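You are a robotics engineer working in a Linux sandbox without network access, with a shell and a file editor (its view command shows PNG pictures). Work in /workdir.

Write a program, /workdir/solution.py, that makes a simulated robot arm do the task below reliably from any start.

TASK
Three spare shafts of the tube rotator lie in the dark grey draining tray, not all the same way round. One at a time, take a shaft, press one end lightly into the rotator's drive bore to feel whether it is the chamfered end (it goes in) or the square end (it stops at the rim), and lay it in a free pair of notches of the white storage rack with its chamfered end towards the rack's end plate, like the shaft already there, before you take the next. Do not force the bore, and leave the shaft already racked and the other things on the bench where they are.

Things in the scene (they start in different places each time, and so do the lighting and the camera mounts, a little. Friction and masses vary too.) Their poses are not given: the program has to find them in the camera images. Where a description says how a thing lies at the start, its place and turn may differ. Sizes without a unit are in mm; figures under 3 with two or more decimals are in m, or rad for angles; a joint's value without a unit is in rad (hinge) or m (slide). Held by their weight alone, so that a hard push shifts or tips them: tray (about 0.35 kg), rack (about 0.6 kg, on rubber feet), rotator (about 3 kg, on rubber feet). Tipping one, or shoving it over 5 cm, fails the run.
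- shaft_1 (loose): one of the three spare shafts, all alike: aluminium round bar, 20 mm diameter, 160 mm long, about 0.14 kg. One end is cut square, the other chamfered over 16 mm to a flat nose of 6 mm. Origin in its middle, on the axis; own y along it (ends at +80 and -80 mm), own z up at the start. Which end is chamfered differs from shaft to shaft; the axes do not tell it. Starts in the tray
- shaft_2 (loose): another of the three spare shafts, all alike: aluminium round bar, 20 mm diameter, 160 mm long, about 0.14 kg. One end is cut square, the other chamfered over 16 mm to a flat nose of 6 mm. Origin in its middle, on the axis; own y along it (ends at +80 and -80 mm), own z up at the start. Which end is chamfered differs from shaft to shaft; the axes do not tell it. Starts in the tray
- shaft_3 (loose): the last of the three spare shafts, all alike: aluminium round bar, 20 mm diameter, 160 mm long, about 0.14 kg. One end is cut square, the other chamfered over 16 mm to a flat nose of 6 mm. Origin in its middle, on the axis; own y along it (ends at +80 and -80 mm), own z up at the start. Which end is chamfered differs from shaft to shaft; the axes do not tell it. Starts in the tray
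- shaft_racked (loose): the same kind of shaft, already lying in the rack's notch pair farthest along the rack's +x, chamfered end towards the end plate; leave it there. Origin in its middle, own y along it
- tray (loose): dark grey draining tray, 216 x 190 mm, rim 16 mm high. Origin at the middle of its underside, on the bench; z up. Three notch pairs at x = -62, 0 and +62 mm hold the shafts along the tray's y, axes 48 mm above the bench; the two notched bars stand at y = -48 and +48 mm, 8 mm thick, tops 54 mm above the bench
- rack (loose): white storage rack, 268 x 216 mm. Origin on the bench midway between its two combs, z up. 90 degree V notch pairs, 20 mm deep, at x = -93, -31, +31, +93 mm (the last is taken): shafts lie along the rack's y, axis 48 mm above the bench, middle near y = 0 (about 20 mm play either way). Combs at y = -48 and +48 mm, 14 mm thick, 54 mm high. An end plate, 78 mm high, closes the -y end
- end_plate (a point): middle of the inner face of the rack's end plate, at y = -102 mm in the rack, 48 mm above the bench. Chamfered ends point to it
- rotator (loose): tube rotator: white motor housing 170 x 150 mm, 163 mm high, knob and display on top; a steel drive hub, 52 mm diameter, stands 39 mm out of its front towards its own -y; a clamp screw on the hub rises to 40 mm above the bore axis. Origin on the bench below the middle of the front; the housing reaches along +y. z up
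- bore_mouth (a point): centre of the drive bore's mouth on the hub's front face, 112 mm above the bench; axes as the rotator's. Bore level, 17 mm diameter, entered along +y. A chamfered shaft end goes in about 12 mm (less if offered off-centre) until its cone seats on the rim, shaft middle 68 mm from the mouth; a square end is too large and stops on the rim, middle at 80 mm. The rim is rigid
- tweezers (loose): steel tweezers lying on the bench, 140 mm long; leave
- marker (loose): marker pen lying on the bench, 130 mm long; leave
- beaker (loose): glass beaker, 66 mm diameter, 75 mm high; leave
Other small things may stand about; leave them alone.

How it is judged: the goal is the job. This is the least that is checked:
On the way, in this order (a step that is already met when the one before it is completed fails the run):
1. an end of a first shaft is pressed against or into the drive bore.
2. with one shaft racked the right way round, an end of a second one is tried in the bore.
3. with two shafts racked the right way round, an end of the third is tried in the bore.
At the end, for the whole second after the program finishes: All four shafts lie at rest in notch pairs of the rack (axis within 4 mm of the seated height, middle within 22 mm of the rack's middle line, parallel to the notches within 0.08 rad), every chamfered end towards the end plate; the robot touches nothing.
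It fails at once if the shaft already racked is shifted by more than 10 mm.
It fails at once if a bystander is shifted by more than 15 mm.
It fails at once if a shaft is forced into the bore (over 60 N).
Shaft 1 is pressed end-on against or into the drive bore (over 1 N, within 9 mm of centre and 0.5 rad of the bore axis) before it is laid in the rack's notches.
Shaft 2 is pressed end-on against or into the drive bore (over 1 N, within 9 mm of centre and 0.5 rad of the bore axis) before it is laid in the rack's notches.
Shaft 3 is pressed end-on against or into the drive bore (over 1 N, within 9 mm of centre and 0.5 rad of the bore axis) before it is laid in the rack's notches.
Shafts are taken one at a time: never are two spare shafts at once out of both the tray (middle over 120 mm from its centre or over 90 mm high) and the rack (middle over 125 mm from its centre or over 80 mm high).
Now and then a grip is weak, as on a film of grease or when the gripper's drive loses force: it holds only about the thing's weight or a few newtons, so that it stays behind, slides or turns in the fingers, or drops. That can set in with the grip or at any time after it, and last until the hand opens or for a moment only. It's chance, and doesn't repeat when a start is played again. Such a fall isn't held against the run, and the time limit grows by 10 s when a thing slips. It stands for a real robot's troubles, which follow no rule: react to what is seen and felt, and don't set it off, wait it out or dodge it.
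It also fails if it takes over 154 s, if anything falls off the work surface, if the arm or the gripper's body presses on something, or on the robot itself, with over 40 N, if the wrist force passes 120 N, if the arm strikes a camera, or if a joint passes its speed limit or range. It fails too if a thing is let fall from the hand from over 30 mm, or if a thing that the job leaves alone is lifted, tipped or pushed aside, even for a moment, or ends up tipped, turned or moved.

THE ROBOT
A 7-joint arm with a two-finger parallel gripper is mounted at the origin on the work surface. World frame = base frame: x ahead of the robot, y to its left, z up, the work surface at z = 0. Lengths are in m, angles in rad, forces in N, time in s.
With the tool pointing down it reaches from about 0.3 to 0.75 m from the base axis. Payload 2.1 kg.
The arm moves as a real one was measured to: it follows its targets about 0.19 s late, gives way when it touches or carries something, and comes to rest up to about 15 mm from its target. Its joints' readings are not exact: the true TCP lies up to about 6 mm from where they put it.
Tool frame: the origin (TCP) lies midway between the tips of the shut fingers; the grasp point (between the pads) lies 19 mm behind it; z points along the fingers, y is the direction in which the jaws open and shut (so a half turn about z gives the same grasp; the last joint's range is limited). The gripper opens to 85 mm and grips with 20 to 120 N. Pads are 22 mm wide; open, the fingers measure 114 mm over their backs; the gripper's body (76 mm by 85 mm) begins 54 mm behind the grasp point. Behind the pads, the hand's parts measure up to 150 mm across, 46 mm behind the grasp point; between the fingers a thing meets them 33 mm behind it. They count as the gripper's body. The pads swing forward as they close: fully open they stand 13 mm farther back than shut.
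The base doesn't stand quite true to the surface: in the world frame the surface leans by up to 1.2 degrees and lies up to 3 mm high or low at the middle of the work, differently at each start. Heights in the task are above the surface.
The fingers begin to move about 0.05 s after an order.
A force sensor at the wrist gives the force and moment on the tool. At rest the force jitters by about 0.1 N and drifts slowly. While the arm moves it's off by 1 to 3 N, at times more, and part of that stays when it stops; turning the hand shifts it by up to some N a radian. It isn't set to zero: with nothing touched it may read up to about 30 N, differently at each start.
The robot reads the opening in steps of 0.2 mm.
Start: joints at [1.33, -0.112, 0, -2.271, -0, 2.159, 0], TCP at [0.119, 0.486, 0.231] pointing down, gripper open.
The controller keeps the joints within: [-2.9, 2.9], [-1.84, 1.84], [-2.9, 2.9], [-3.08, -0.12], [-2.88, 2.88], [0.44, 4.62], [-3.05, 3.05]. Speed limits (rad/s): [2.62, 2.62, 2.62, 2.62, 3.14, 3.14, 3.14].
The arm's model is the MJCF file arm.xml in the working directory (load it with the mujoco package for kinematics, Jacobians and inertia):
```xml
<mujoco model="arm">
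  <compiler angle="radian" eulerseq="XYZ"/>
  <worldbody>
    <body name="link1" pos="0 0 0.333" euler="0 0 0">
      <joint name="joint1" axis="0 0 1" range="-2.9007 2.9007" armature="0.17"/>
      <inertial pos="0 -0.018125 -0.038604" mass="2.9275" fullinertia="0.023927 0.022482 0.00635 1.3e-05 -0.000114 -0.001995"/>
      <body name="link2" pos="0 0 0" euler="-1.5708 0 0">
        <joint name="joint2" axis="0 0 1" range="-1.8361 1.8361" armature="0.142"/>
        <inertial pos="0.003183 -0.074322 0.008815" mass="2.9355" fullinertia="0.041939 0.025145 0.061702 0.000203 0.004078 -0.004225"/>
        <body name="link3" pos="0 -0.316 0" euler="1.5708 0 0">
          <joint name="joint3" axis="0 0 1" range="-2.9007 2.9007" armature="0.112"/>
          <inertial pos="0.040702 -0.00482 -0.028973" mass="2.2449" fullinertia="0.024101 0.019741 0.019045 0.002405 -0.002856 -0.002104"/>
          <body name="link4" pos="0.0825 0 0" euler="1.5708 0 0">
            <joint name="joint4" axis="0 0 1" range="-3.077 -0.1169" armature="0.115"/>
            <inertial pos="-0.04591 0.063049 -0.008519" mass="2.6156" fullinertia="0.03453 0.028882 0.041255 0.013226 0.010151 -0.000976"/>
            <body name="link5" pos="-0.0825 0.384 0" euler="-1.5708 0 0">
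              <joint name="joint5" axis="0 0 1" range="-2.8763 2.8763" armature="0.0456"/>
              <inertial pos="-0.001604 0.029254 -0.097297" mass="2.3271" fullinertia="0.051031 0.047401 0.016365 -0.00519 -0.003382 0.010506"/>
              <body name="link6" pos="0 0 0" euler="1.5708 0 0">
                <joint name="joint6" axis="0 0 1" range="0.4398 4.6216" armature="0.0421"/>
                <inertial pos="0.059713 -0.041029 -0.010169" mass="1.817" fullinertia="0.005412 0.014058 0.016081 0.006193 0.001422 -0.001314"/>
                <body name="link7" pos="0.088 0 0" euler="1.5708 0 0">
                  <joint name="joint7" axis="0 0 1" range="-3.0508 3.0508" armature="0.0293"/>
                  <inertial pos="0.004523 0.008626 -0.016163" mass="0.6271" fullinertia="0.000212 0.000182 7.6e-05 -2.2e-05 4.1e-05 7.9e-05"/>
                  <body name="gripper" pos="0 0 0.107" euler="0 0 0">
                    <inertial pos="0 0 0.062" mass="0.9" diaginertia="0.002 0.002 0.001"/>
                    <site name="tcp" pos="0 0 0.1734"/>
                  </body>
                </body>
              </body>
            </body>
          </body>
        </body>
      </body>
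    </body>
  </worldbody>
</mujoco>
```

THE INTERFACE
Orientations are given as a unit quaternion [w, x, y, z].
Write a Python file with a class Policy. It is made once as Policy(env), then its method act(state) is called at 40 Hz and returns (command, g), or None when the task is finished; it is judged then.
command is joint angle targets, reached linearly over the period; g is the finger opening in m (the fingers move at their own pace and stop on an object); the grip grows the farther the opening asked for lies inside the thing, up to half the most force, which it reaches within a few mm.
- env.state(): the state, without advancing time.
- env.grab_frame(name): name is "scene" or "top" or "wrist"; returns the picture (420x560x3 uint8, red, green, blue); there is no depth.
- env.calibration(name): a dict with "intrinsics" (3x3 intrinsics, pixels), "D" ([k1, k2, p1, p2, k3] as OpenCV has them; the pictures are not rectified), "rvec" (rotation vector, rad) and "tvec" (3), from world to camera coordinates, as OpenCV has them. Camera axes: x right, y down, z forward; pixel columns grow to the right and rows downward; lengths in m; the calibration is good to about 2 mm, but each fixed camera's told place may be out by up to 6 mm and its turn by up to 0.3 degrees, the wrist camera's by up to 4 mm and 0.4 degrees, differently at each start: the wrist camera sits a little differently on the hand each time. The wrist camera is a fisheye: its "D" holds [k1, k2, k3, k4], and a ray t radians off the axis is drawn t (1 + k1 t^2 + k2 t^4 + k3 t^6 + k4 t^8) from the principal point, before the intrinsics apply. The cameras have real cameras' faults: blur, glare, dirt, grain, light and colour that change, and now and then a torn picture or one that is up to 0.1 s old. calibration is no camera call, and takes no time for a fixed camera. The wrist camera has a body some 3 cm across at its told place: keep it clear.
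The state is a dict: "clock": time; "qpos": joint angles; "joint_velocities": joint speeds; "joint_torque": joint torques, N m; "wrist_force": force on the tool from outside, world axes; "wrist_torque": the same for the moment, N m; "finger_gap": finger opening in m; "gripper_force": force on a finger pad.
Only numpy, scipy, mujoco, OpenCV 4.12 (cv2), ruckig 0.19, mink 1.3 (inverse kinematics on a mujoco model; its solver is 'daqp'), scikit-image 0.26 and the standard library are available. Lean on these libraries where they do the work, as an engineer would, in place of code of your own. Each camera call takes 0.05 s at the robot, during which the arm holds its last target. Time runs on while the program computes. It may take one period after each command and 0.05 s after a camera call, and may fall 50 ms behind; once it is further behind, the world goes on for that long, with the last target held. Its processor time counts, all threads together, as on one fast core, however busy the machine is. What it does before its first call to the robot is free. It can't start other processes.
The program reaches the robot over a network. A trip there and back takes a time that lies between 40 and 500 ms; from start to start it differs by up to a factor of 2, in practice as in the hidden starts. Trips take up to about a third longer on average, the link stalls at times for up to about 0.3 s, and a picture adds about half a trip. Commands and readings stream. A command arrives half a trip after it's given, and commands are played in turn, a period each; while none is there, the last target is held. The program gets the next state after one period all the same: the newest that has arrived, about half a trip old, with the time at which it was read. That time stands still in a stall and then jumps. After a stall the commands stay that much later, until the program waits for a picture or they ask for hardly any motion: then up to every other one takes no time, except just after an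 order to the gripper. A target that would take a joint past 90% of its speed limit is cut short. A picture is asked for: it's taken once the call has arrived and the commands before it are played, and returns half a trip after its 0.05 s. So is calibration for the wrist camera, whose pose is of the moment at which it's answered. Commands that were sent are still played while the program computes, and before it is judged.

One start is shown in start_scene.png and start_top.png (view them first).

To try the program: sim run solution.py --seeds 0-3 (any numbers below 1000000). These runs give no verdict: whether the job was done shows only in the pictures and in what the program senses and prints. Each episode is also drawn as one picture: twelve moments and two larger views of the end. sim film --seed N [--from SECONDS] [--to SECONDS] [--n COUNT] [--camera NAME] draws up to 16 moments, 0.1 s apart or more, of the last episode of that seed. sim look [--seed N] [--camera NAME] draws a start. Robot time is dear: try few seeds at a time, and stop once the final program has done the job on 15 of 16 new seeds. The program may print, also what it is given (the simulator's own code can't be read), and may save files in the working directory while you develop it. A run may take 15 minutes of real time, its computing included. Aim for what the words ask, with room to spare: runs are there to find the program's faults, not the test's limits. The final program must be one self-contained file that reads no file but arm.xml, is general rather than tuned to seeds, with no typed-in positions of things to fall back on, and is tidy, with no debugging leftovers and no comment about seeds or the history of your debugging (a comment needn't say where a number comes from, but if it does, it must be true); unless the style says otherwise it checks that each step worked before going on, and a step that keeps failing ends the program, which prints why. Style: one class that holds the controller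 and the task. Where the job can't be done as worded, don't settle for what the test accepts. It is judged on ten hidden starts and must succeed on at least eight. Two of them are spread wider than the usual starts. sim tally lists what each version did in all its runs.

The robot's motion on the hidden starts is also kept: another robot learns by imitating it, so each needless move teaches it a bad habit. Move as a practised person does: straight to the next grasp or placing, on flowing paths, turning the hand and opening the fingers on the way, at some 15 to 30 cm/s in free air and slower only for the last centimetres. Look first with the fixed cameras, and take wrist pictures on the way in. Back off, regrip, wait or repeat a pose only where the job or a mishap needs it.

View /workdir/start_scene.png

View /workdir/start_top.png

```bash
cd /workdir; ls -la; sim --help; sim run --help; sim look --help; sim film --help; nproc; python -V
```

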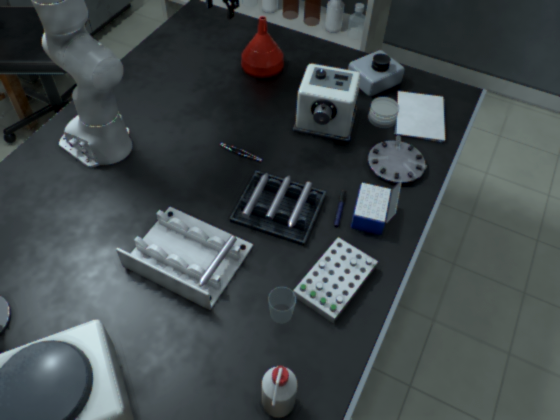

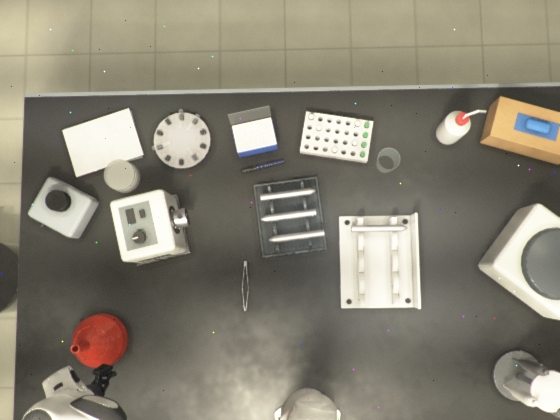

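```text
total 556
drwxr-xr-x  3 agent agent   4096 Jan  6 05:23 .
drwxr-xr-x 23 root  root    4096 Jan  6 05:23 ..
-rw-r--r--  1 agent agent   2518 Jan  1  1970 arm.xml
drwxr-xr-x  2 agent agent   4096 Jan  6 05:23 pics
-rw-r--r--  1 agent agent 258073 Jan  1  1970 start_scene.png
-rw-r--r--  1 agent agent 289997 Jan  1  1970 start_top.png
usage: sim [-h] {run,look,film,tally} ...

positional arguments:
  {run,look,film,tally}

options:
  -h, --help            show this help message and exit
usage: sim run [-h] [--seeds SEEDS] [--film] program

positional arguments:
  program

options:
  -h, --help     show this help message and exit
  --seeds SEEDS
  --film
usage: sim look [-h] [--seed SEED] [--camera CAMERA]

options:
  -h, --help       show this help message and exit
  --seed SEED
  --camera CAMERA
usage: sim film [-h] [--seed SEED] [--from START] [--to STOP] [--n N]
                [--camera CAMERA]

options:
  -h, --help       show this help message and exit
  --seed SEED
  --from START
  --to STOP
  --n N
  --camera CAMERA
4
Python 3.13.15
```

```bash
cd /workdir; time sim look --seed 1; sim look --seed 1 --camera wrist; sim look --seed 2 --camera top; ls pics; sim tally
```

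```text
picture: /workdir/pics/look_1.png
picture: /workdir/pics/look_2.png
picture: /workdir/pics/look_3.png
look_1.png
look_2.png
look_3.png
no runs yet

real	0m3.293s
user	0m0.022s
sys	0m0.008s
```

View /workdir/pics/look_1.png

View /workdir/pics/look_2.png

View /workdir/pics/look_3.png

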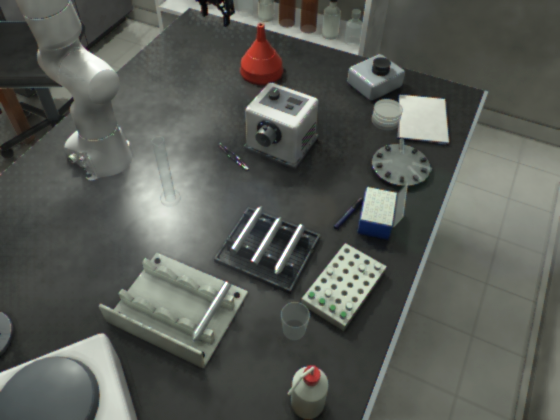

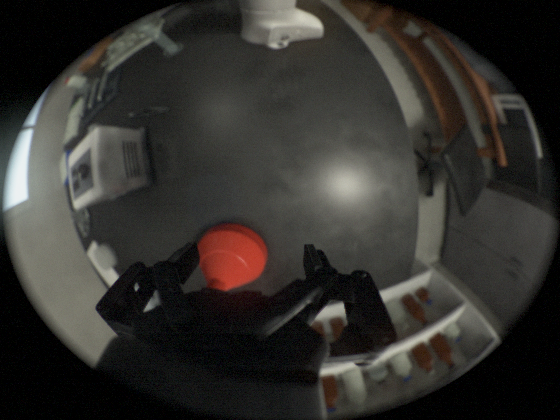

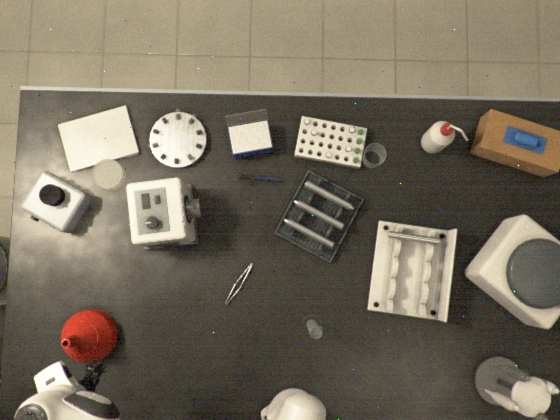

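```bash
cd /workdir; mkdir -p dev data; cat > dev/grab.py <<'E'
import numpy as np, pickle, os, time
class Policy:
    def __init__(s, env):
        s.env=env
    def act(s, st):
        e=s.env; d={'st':st}
        t0=e.state()['clock']
        for c in ('top','scene','wrist'):
            d[c]=[e.grab_frame(c) for _ in range(2)]
            d[c+'_cal']=e.calibration(c)
            print(c, e.state()['clock'])
        n=len([f for f in os.listdir('/workdir/data') if f.startswith('g')])
        pickle.dump(d,open(f'/workdir/data/g{n}_{os.getpid()}.pkl','wb'))
        print(n,os.getpid(),st, {k:v for k,v in d.items() if 'cal' in k})
        return None
E
time sim run dev/grab.py --seeds 0-1; ls data
```

```text
seed 0: ran (7.37 s)
  peaks (forces smoothed over 0.04 s; joint_speed as a share of its limit): {'wrist_N': 0.06, 'joint_speed': 0.0}
  printed:
    top 1.4833
    scene 3.3667
    wrist 5.825
    1 1103 {'clock': 0.0, 'qpos': array([ 1.32999169e+00, -1.12185239e-01, -7.60294755e-05, -2.27036977e+00,
           -1.33185435e-07,  2.15918051e+00,  1.52170233e-05]), 'joint_velocities': array([-1.11471874e-03, -3.77080774e-04, -8.21165077e-04,  2.03292698e-04,
            5.42530479e-04,  1.69981486e-03, -5.16443240e-05]), 'joint_torque': array([ -0.08137576, -26.84918335,  -0.17294386,  22.63873311,
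             0.65874978,   2.34752473,  -0.03546066]), 'wrist_force': array([  9.16531462,  17.81973428, -29.86106721]), 'wrist_torque': array([ 0.4616142 , -0.58331006, -0.20797643]), 'gripper_force': 0.0, 'finger_gap': 0.085461} {'top_cal': {'intrinsics': array([[529.43333333,   0.        , 294.2       ],
           [  0.        , 529.43333333, 221.98333333],
           [  0.        ,   0.        ,   1.        ]]), 'D': array([-0.0024,  0.    ,  0.    ,  0.    ,  0.    ]), 'rvec': array([ 2.15913384, -2.17609593,  0.09383923]), 'tvec': array([0.01003086, 0.55839015, 1.51613708])}, 'scene_cal': {'intrinsics': array([[530.25      ,   0.        , 272.19666667],
           [  0.        , 529.655     , 195.09166667],
           [  0.        ,   0.        ,   1.        ]]), 'D': array([0., 0., 0., 0., 0.]), 'rvec': array([ 2.39664874,  0.57038449, -0.19869933]), 'tvec': array([-0.49072009, -0.11699485,  1.62188219])}, 'wrist_cal': {'intrinsics': array([[189.95666667,   0.        , 279.2025    ],
           [  0.        , 169.06166667, 213.9625    ],
           [  0.        ,   0.        ,   1.        ]]), 'D': array([-0.01477, -0.03108,  0.00975, -0.00104]), 'rvec': array([-0.36919986, -3.05346132, -0.44171945]), 'tvec': array([-0.02062103, -0.51797905,  0.23735511])}}
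seed 1: ran (7.44 s)
  peaks (forces smoothed over 0.04 s; joint_speed as a share of its limit): {'wrist_N': 0.04, 'joint_speed': 0.0}
  printed:
    top 1.575
    scene 3.4
    wrist 5.8417
    0 1104 {'clock': 0.0, 'qpos': array([ 1.33000174e+00, -1.12163872e-01, -2.54230365e-06, -2.27037454e+00,
            2.54152002e-06,  2.15921291e+00, -4.14656146e-06]), 'joint_velocities': array([-0.00085095, -0.00019521,  0.0008524 ,  0.0009847 ,  0.00058507,
            0.00126166,  0.00072304]), 'joint_torque': array([ -0.44266269, -26.43097959,  -0.57388144,  22.78701683,
             0.66977749,   2.38377517,  -0.03475722]), 'wrist_force': array([  2.71001348, -16.84262378,  -7.69615565]), 'wrist_torque': array([-0.19711371,  0.04213745, -0.17505359]), 'gripper_force': 0.0, 'finger_gap': 0.085461} {'top_cal': {'intrinsics': array([[529.43333333,   0.        , 294.2       ],
           [  0.        , 529.43333333, 221.98333333],
           [  0.        ,   0.        ,   1.        ]]), 'D': array([-0.0024,  0.    ,  0.    ,  0.    ,  0.    ]), 'rvec': array([ 2.15404456, -2.19811467,  0.09320711]), 'tvec': array([0.03336419, 0.55411984, 1.54099608])}, 'scene_cal': {'intrinsics': array([[530.25      ,   0.        , 272.19666667],
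           [  0.        , 529.655     , 195.09166667],
           [  0.        ,   0.        ,   1.        ]]), 'D': array([0., 0., 0., 0., 0.]), 'rvec': array([ 2.3750888 ,  0.55197042, -0.21871034]), 'tvec': array([-0.49748504, -0.1037777 ,  1.60929186])}, 'wrist_cal': {'intrinsics': array([[189.95666667,   0.        , 279.2025    ],
           [  0.        , 169.06166667, 213.9625    ],
           [  0.        ,   0.        ,   1.        ]]), 'D': array([-0.01477, -0.03108,  0.00975, -0.00104]), 'rvec': array([-0.36906542, -3.05348045, -0.44171865]), 'tvec': array([-0.02061806, -0.51798124,  0.23735461])}}
2 run
g0_1104.pkl
g1_1103.pkl

real	0m14.194s
user	0m0.026s
sys	0m0.009s
```

```bash
cd /workdir; sed -i 's/range(2)\]/range(1)]/; s/print(n,os.*/print(n,os.getpid())/' dev/grab.py; sim run dev/grab.py --seeds 2-17 | grep -v peaks | paste -s | sed 's/seed/\nseed/g'; cat > dev/k.py <<'E'
import numpy as np, pickle, mujoco, cv2,glob
np.set_printoptions(precision=4,suppress=True)
m=mujoco.MjModel.from_xml_path('arm.xml');d=mujoco.MjData(m)
for f in sorted(glob.glob('data/g*'))[:4]:
    D=pickle.load(open(f,'rb'));d.qpos[:]=D['st']['qpos'];mujoco.mj_forward(m,d)
    R=d.site_xmat[0].reshape(3,3);p=d.site_xpos[0]
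    for c in ('top','scene','wrist'):
        k=D[c+'_cal'];Rc=cv2.Rodrigues(k['rvec'])[0];pc=-Rc.T@k['tvec'];print(c,pc)
    print(R,p);print(R.T@(pc-p));print(R.T@Rc.T)
E
python dev/k.py
```

```text

seed 2: ran (4.53 s)	  printed:	    top 0.6417	    scene 1.5333	    wrist 2.9417	    2 1745	
seed 3: ran (4.07 s)	  printed:	    top 0.5333	    scene 1.2417	    wrist 2.5	    3 1744	
seed 4: ran (4.45 s)	  printed:	    top 0.5833	    scene 1.4583	    wrist 2.8917	    5 1747	
seed 5: ran (4.24 s)	  printed:	    top 0.5833	    scene 1.4417	    wrist 2.6833	    4 1746	
seed 6: ran (3.39 s)	  printed:	    top 0.35	    scene 0.95	    wrist 1.9167	    6 2316	
seed 7: ran (3.96 s)	  printed:	    top 0.6167	    scene 1.275	    wrist 2.4583	    7 2319	
seed 8: ran (4.14 s)	  printed:	    top 0.5833	    scene 1.4	    wrist 2.6333	    9 2322	
seed 9: ran (4.16 s)	  printed:	    top 0.6583	    scene 1.4417	    wrist 2.6417	    8 2325	
seed 10: ran (3.37 s)	  printed:	    top 0.3667	    scene 0.9083	    wrist 1.85	    10 2753	
seed 11: ran (4.65 s)	  printed:	    top 0.6833	    scene 1.65	    wrist 3.05	    11 2891	
seed 12: ran (4.02 s)	  printed:	    top 0.4667	    scene 1.1833	    wrist 2.4583	    13 2919	
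seed 13: ran (4.38 s)	  printed:	    top 0.6083	    scene 1.4583	    wrist 2.85	    12 2925	
seed 14: ran (4.23 s)	  printed:	    top 0.55	    scene 1.375	    wrist 2.7	    14 3217	
seed 15: ran (4.12 s)	  printed:	    top 0.575	    scene 1.275	    wrist 2.5333	    16 3515	
seed 16: ran (3.72 s)	  printed:	    top 0.3917	    scene 1.125	    wrist 2.2	    15 3518	
seed 17: ran (4.39 s)	  printed:	    top 0.5583	    scene 1.4833	    wrist 2.8417	    17 3542	16 run
top [0.4186 0.0212 1.5834]
scene [ 0.9586 -0.7901  1.1423]
wrist [0.0823 0.422  0.3744]
[[ 0.2385  0.9711  0.0002]
 [ 0.9711 -0.2385  0.001 ]
 [ 0.001  -0.     -1.    ]] [0.1193 0.4858 0.2318]
[-0.0706 -0.0207 -0.1427]
[[-0.0002  0.9593  0.2824]
 [-1.     -0.0002 -0.0001]
 [-0.     -0.2824  0.9593]]
top [ 0.4508 -0.0023  1.5944]
scene [ 0.9559 -0.7739  1.1608]
wrist [0.0823 0.422  0.3744]
[[ 0.2385  0.9711  0.0002]
 [ 0.9711 -0.2385  0.001 ]
 [ 0.001  -0.     -1.    ]] [0.1193 0.4858 0.2318]
[-0.0706 -0.0207 -0.1427]
[[-0.0002  0.9593  0.2824]
 [-1.     -0.0002 -0.0001]
 [-0.     -0.2824  0.9593]]
top [0.387  0.0218 1.5879]
scene [ 0.9225 -0.7459  1.177 ]
wrist [0.0824 0.422  0.3744]
[[ 0.2387  0.9711  0.0002]
 [ 0.9711 -0.2387  0.001 ]
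 [ 0.001  -0.     -1.    ]] [0.1194 0.4858 0.2318]
[-0.0706 -0.0207 -0.1427]
[[-0.0002  0.9593  0.2824]
 [-1.     -0.0002 -0.0001]
 [-0.     -0.2824  0.9593]]
top [0.4451 0.008  1.5893]
scene [ 0.9746 -0.7753  1.1669]
wrist [0.0823 0.422  0.3744]
[[ 0.2385  0.9711  0.0002]
 [ 0.9711 -0.2385  0.001 ]
 [ 0.001  -0.     -1.    ]] [0.1193 0.4858 0.2318]
[-0.0706 -0.0207 -0.1427]
[[-0.0002  0.9593  0.2824]
 [-1.     -0.0002 -0.0001]
 [-0.     -0.2824  0.9593]]
```

```bash
cd /workdir; cat > dev/m.py <<'E'
import numpy as np, pickle, cv2,glob
fs=sorted(glob.glob('data/g*'),key=lambda f:int(f[6:].split('_')[0]))
Ds=[pickle.load(open(f,'rb')) for f in fs]
def mont(ims,n): 
    while len(ims)%n: ims.append(ims[0]*0)
    return np.vstack([np.hstack(ims[i:i+n]) for i in range(0,len(ims),n)])[...,::-1]
cv2.imwrite('pics/a.png',mont([D['top'][0][90:400,60:500] for D in Ds[2:]],4))
cv2.imwrite('pics/b.png',mont([D['scene'][0][30:380,60:460] for D in Ds[2:]],4))
D=Ds[0]
cv2.imwrite('pics/c.png',mont([cv2.resize(D['top'][0][140:360,100:460],None,fx=4,fy=4,interpolation=cv2.INTER_CUBIC),cv2.resize(D['scene'][0][50:370,60:420],None,fx=4,fy=4,interpolation=cv2.INTER_CUBIC)],1))
E
python dev/m.py
```

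View /workdir/pics/a.png

View /workdir/pics/b.png

View /workdir/pics/c.png

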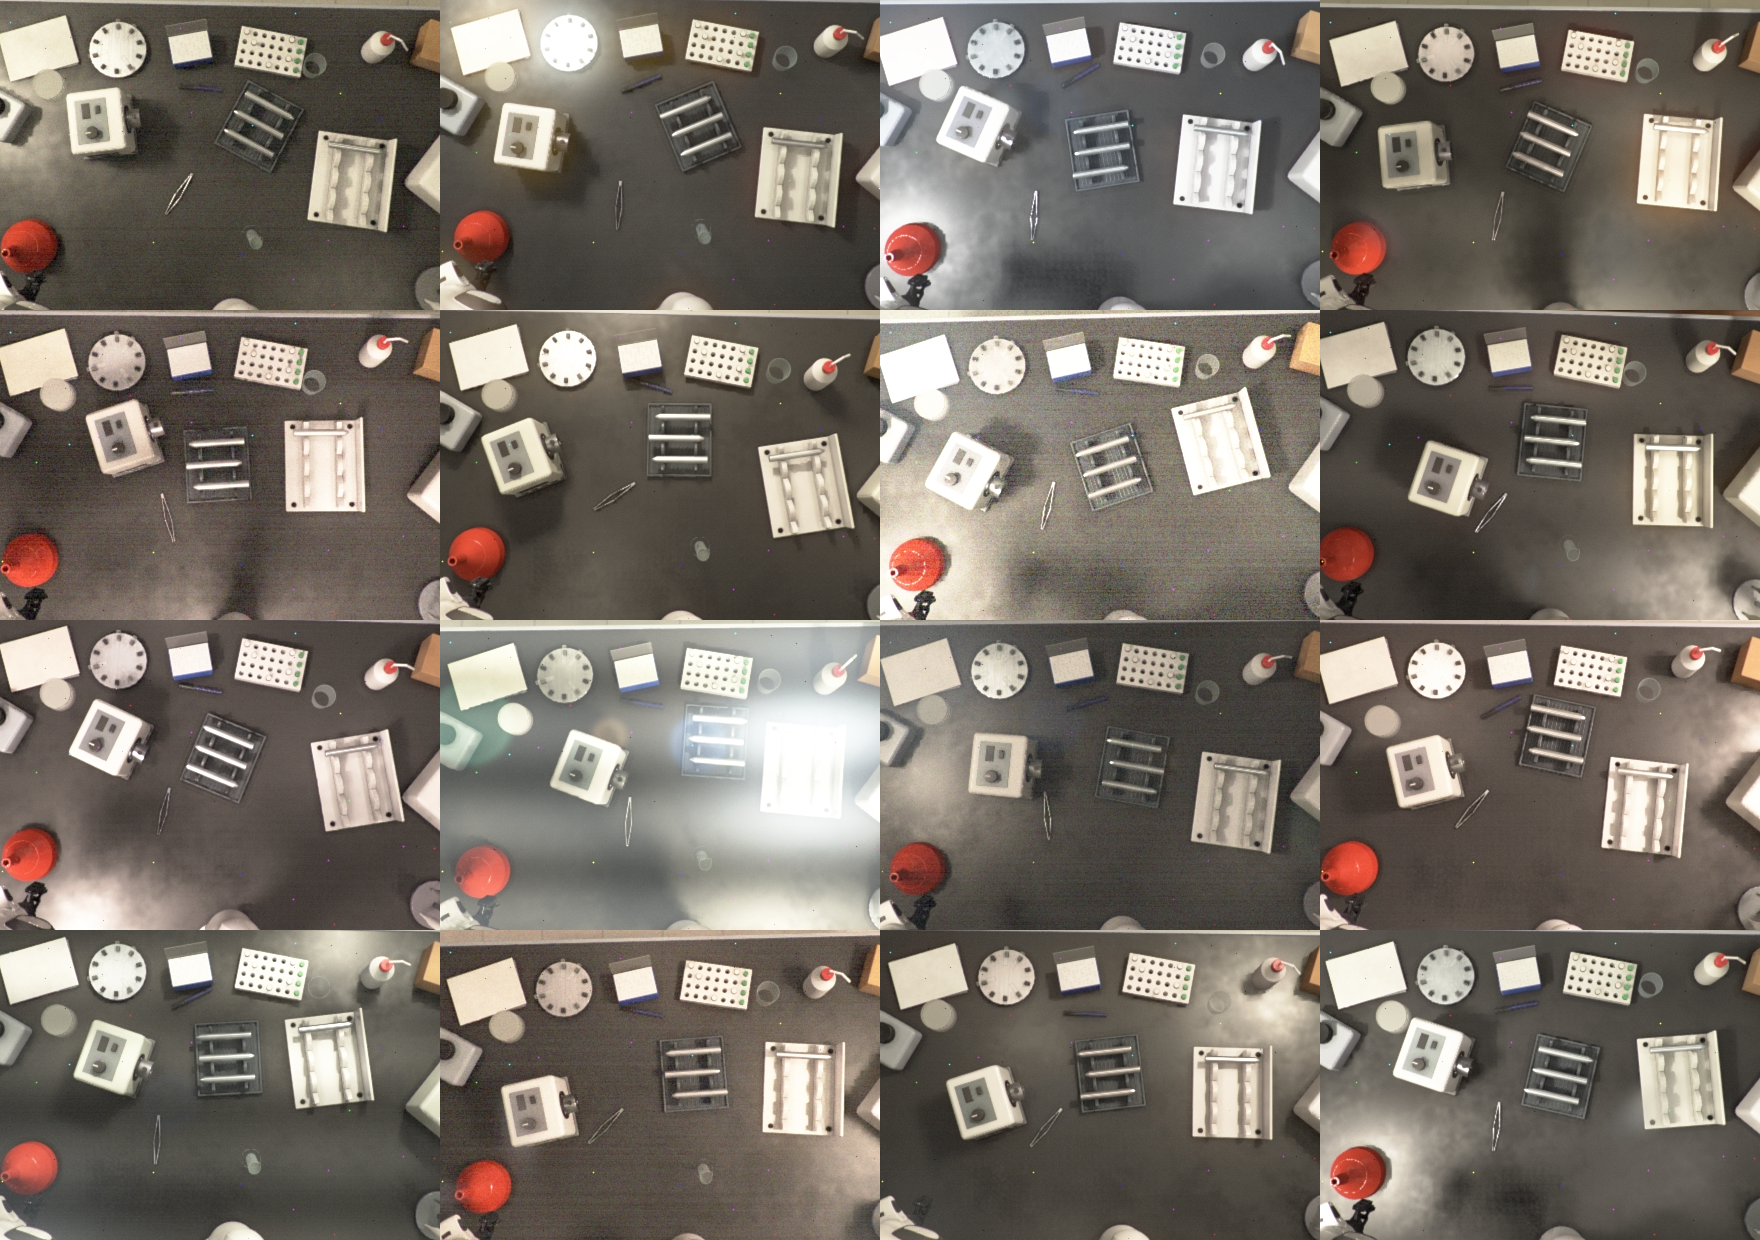

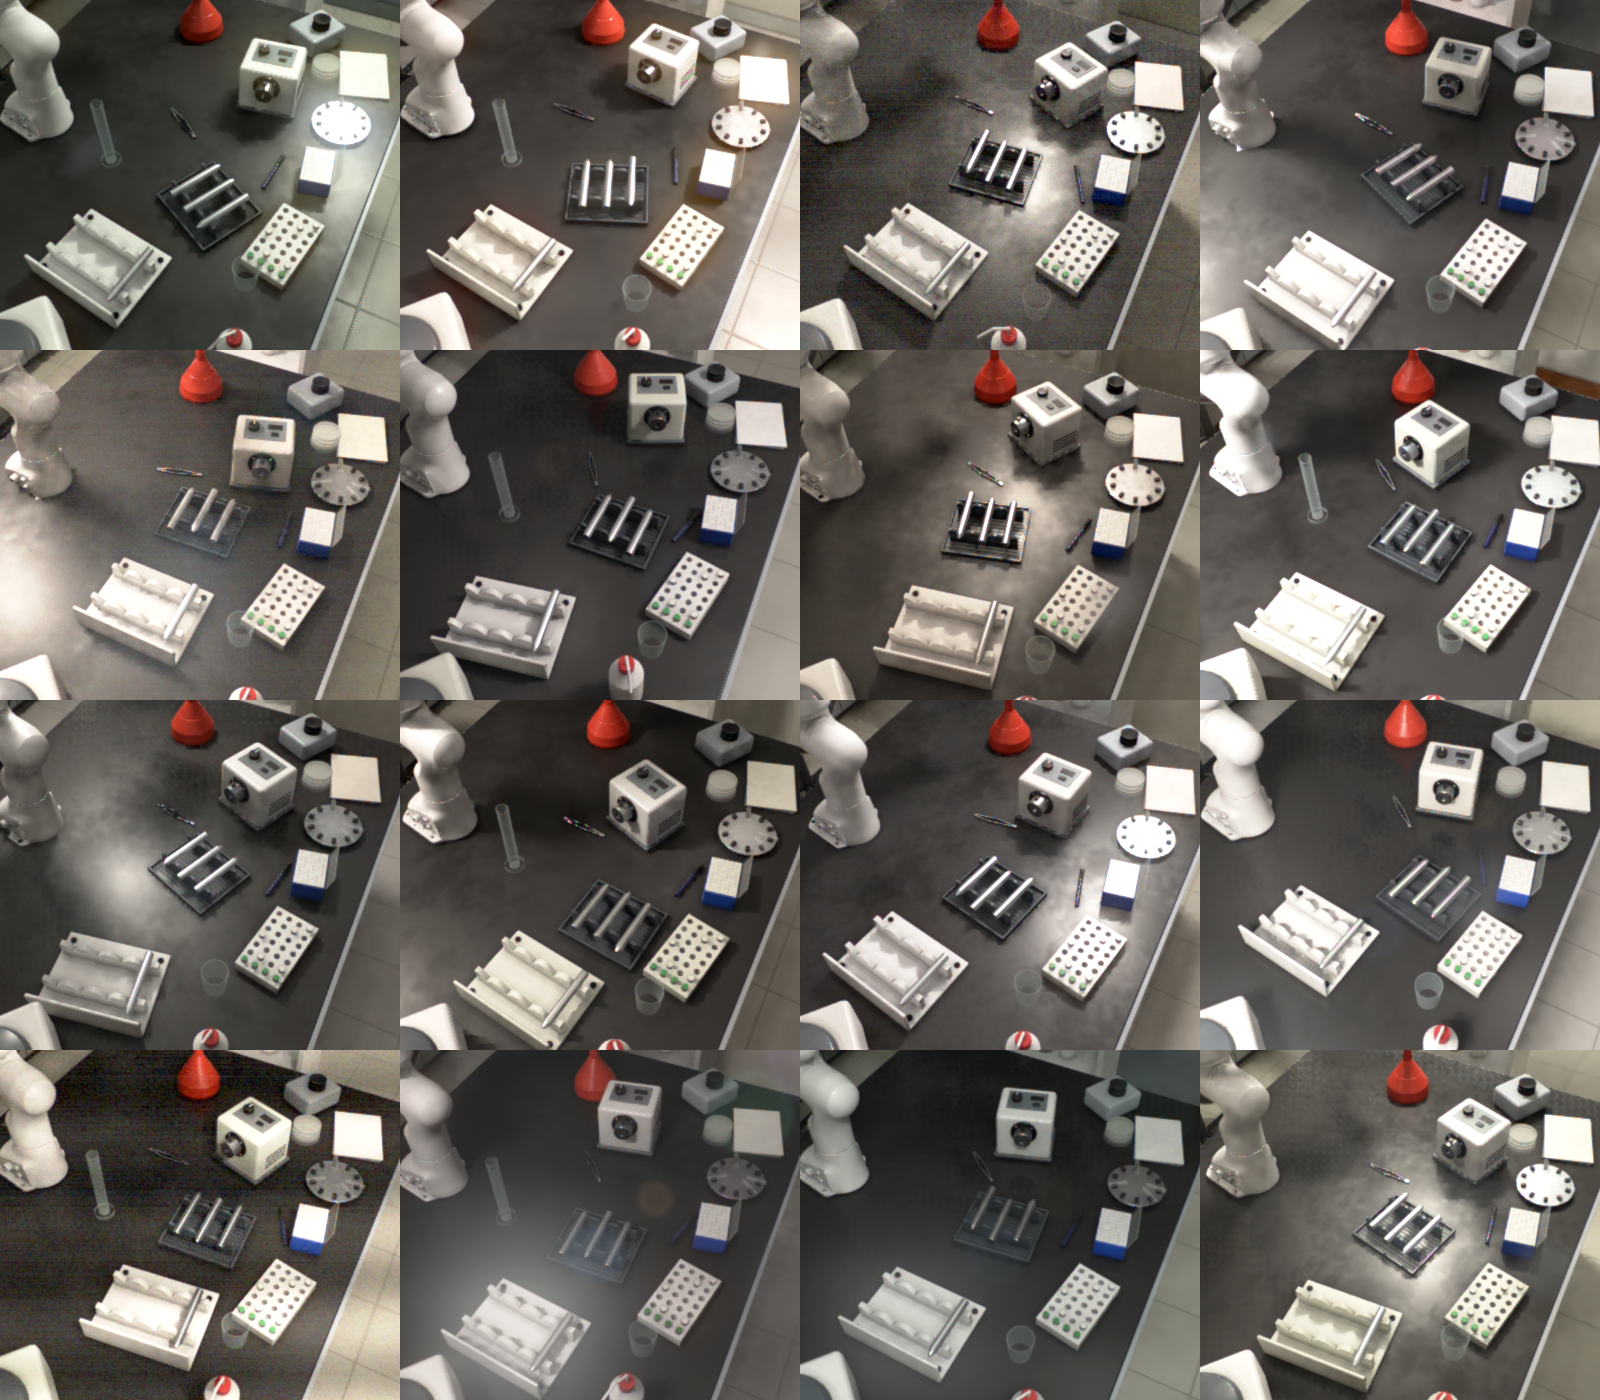

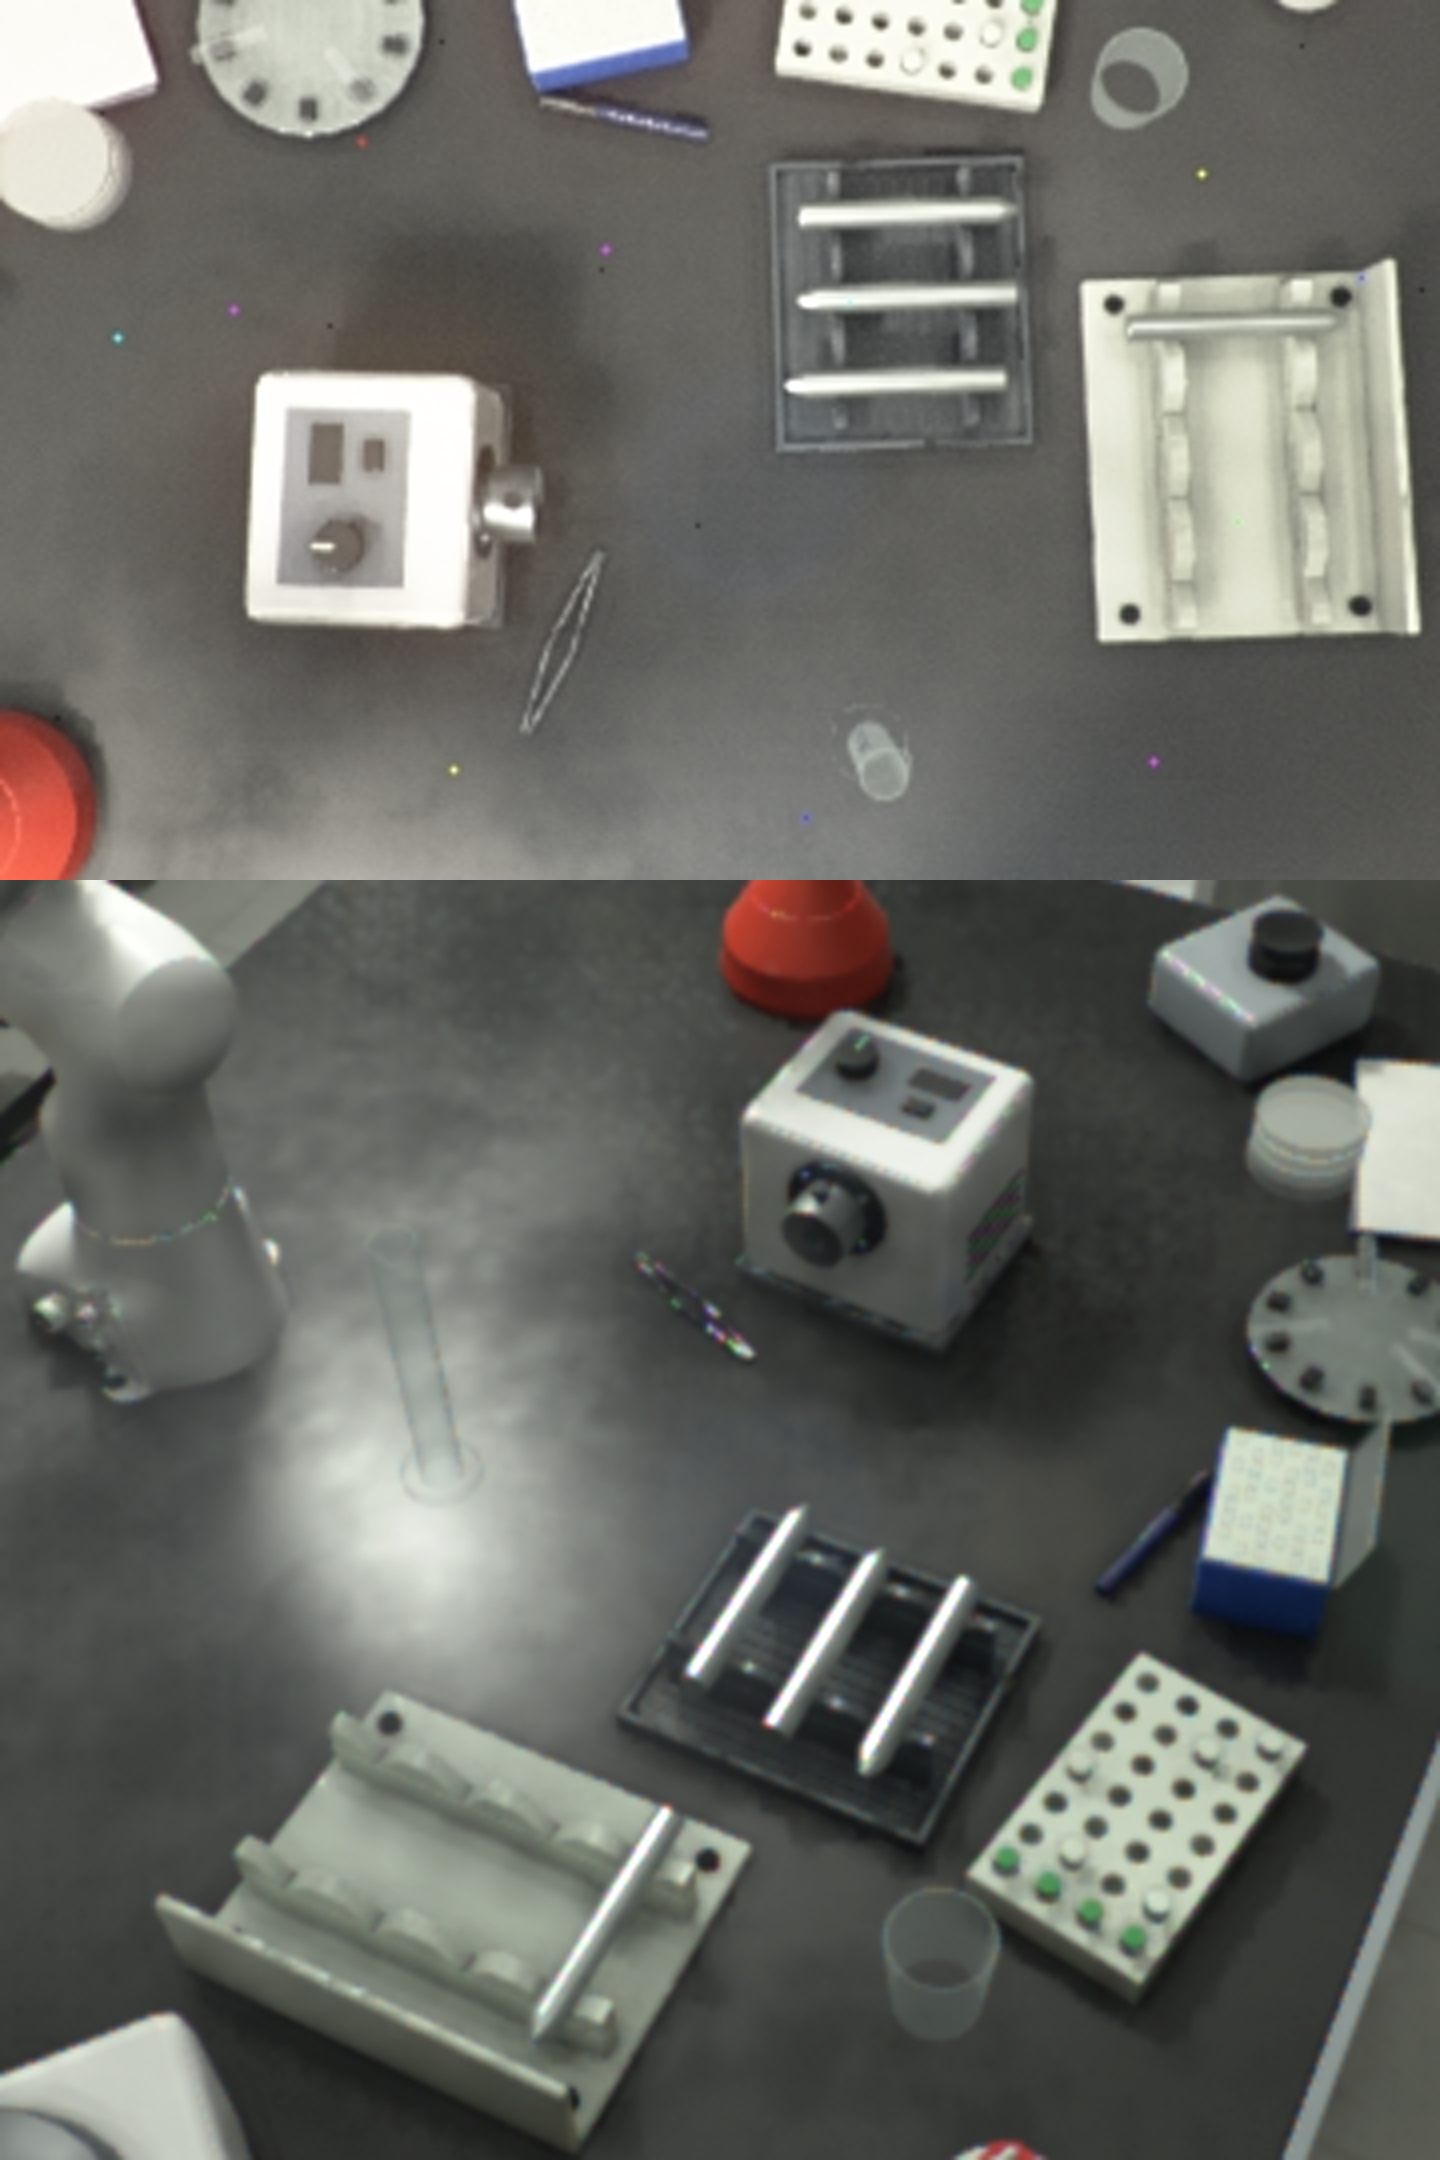

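```bash
cd /workdir; cat > dev/bp.py <<'E'
import numpy as np, pickle, cv2,glob
D=pickle.load(open('data/g0_1104.pkl','rb'));k=D['top_cal'];R=cv2.Rodrigues(k['rvec'])[0];c=-R.T@k['tvec']
def bp(u,v,z):
    r=R.T@np.linalg.solve(k['intrinsics'],[100+u/4-.375,140+v/4-.375,1]);return (c+r*(z-c[2])/r[2]).round(4)
print(bp(907,297,.048),bp(540,503,.112),bp(1240,460,.048))
for u,v in[(1113,303),(1341,296),(1360,606),(1129,613)]:print(bp(u,v,.012))
E
python dev/bp.py
cat > dev/id.py <<'E'
import numpy as np, pickle, mujoco
from scipy.spatial.transform import Rotation as Ro
class Policy:
    def __init__(s, env):
        s.env=env; s.m=mujoco.MjModel.from_xml_path('arm.xml'); s.d=mujoco.MjData(s.m); s.g=None; s.log=[]; s.pics=[]
    def fk(s,q):
        s.d.qpos[:]=q; mujoco.mj_kinematics(s.m,s.d); mujoco.mj_comPos(s.m,s.d); return s.d.site_xpos[0].copy(), s.d.site_xmat[0].reshape(3,3).copy()
    def ik(s,x,q):
        c,n=np.cos(x[3]),np.sin(x[3]); Rt=np.array([[c,n,0],[n,-c,0],[0,0,-1]]); q=q.copy()
        for _ in range(4):
            p,R=s.fk(q); J=np.zeros((7,7)); mujoco.mj_jacSite(s.m,s.d,J[:3],J[3:6],0); J[6,2]=1
            q+=np.linalg.solve(J,np.r_[x[:3]-p,Ro.from_matrix(Rt@R.T).as_rotvec(),-q[2]])
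        return q
    def mv(s,x,T,w=0):
        x=np.array(x,float);x0=s.x; n=int(T*40)
        for i in range(1,n+1):
            u=i/n; s.x=x0+(x-x0)*(10*u**3-15*u**4+6*u**5); s.q=s.ik(s.x,s.q); yield
        for i in range(int(w*40)): yield
    def pic(s):
        im=s.env.grab_frame('wrist'); st=s.env.state(); cal=s.env.calibration('wrist'); s.pics.append((im,st,cal,len(s.log)))
    def run(s):
        s.q=s.st['qpos'].copy(); p,R=s.fk(s.q); s.x=np.r_[p,np.arctan2(R[1,0],R[0,0])]
        h=-1.57
        yield from s.mv([.36,.25,.27,0],2)
        yield from s.mv([.55,-.07,.15,h],2.5,1.2); s.pic()
        yield from s.mv([.55,-.07,.09,h],1,1.2); s.pic()
        yield from s.mv([.41,.0,.12,h],1.5,1.2); s.pic()
        yield from s.mv([.41,.07,.095,h],1,1.2); s.pic()
        yield from s.mv([.41,.09,.095,h],2,1.)
        yield from s.mv([.42,.09,.095,h],1,1.)
        yield from s.mv([.40,.09,.095,h],2,1.)
        yield from s.mv([.40,.09,.115,h],2,1.)
        yield from s.mv([.40,.09,.095,h],2,1.); s.pic()
        yield from s.mv([.42,-.1,.15,h],1.5)
        yield from s.mv([.43,-.31,.12,h],1.5,1.2); s.pic()
        yield from s.mv([.43,-.31,.12,-h],2.5,1.2); s.pic()
    def act(s, st):
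        s.st=st
        if s.g is None: s.g=s.run()
        try: next(s.g)
        except StopIteration:
            pickle.dump((s.log,s.pics),open('/workdir/data/id.pkl','wb')); return None
        s.log.append((st,s.q.copy())); return s.q,0.045
E
```

```text
[ 0.5744 -0.0721  0.048 ] [0.4297 0.1895 0.112 ] [ 0.451  -0.3099  0.048 ]
[ 0.5704 -0.2277  0.012 ]
[ 0.5722 -0.3977  0.012 ]
[ 0.3428 -0.4018  0.012 ]
[ 0.341  -0.2317  0.012 ]
```

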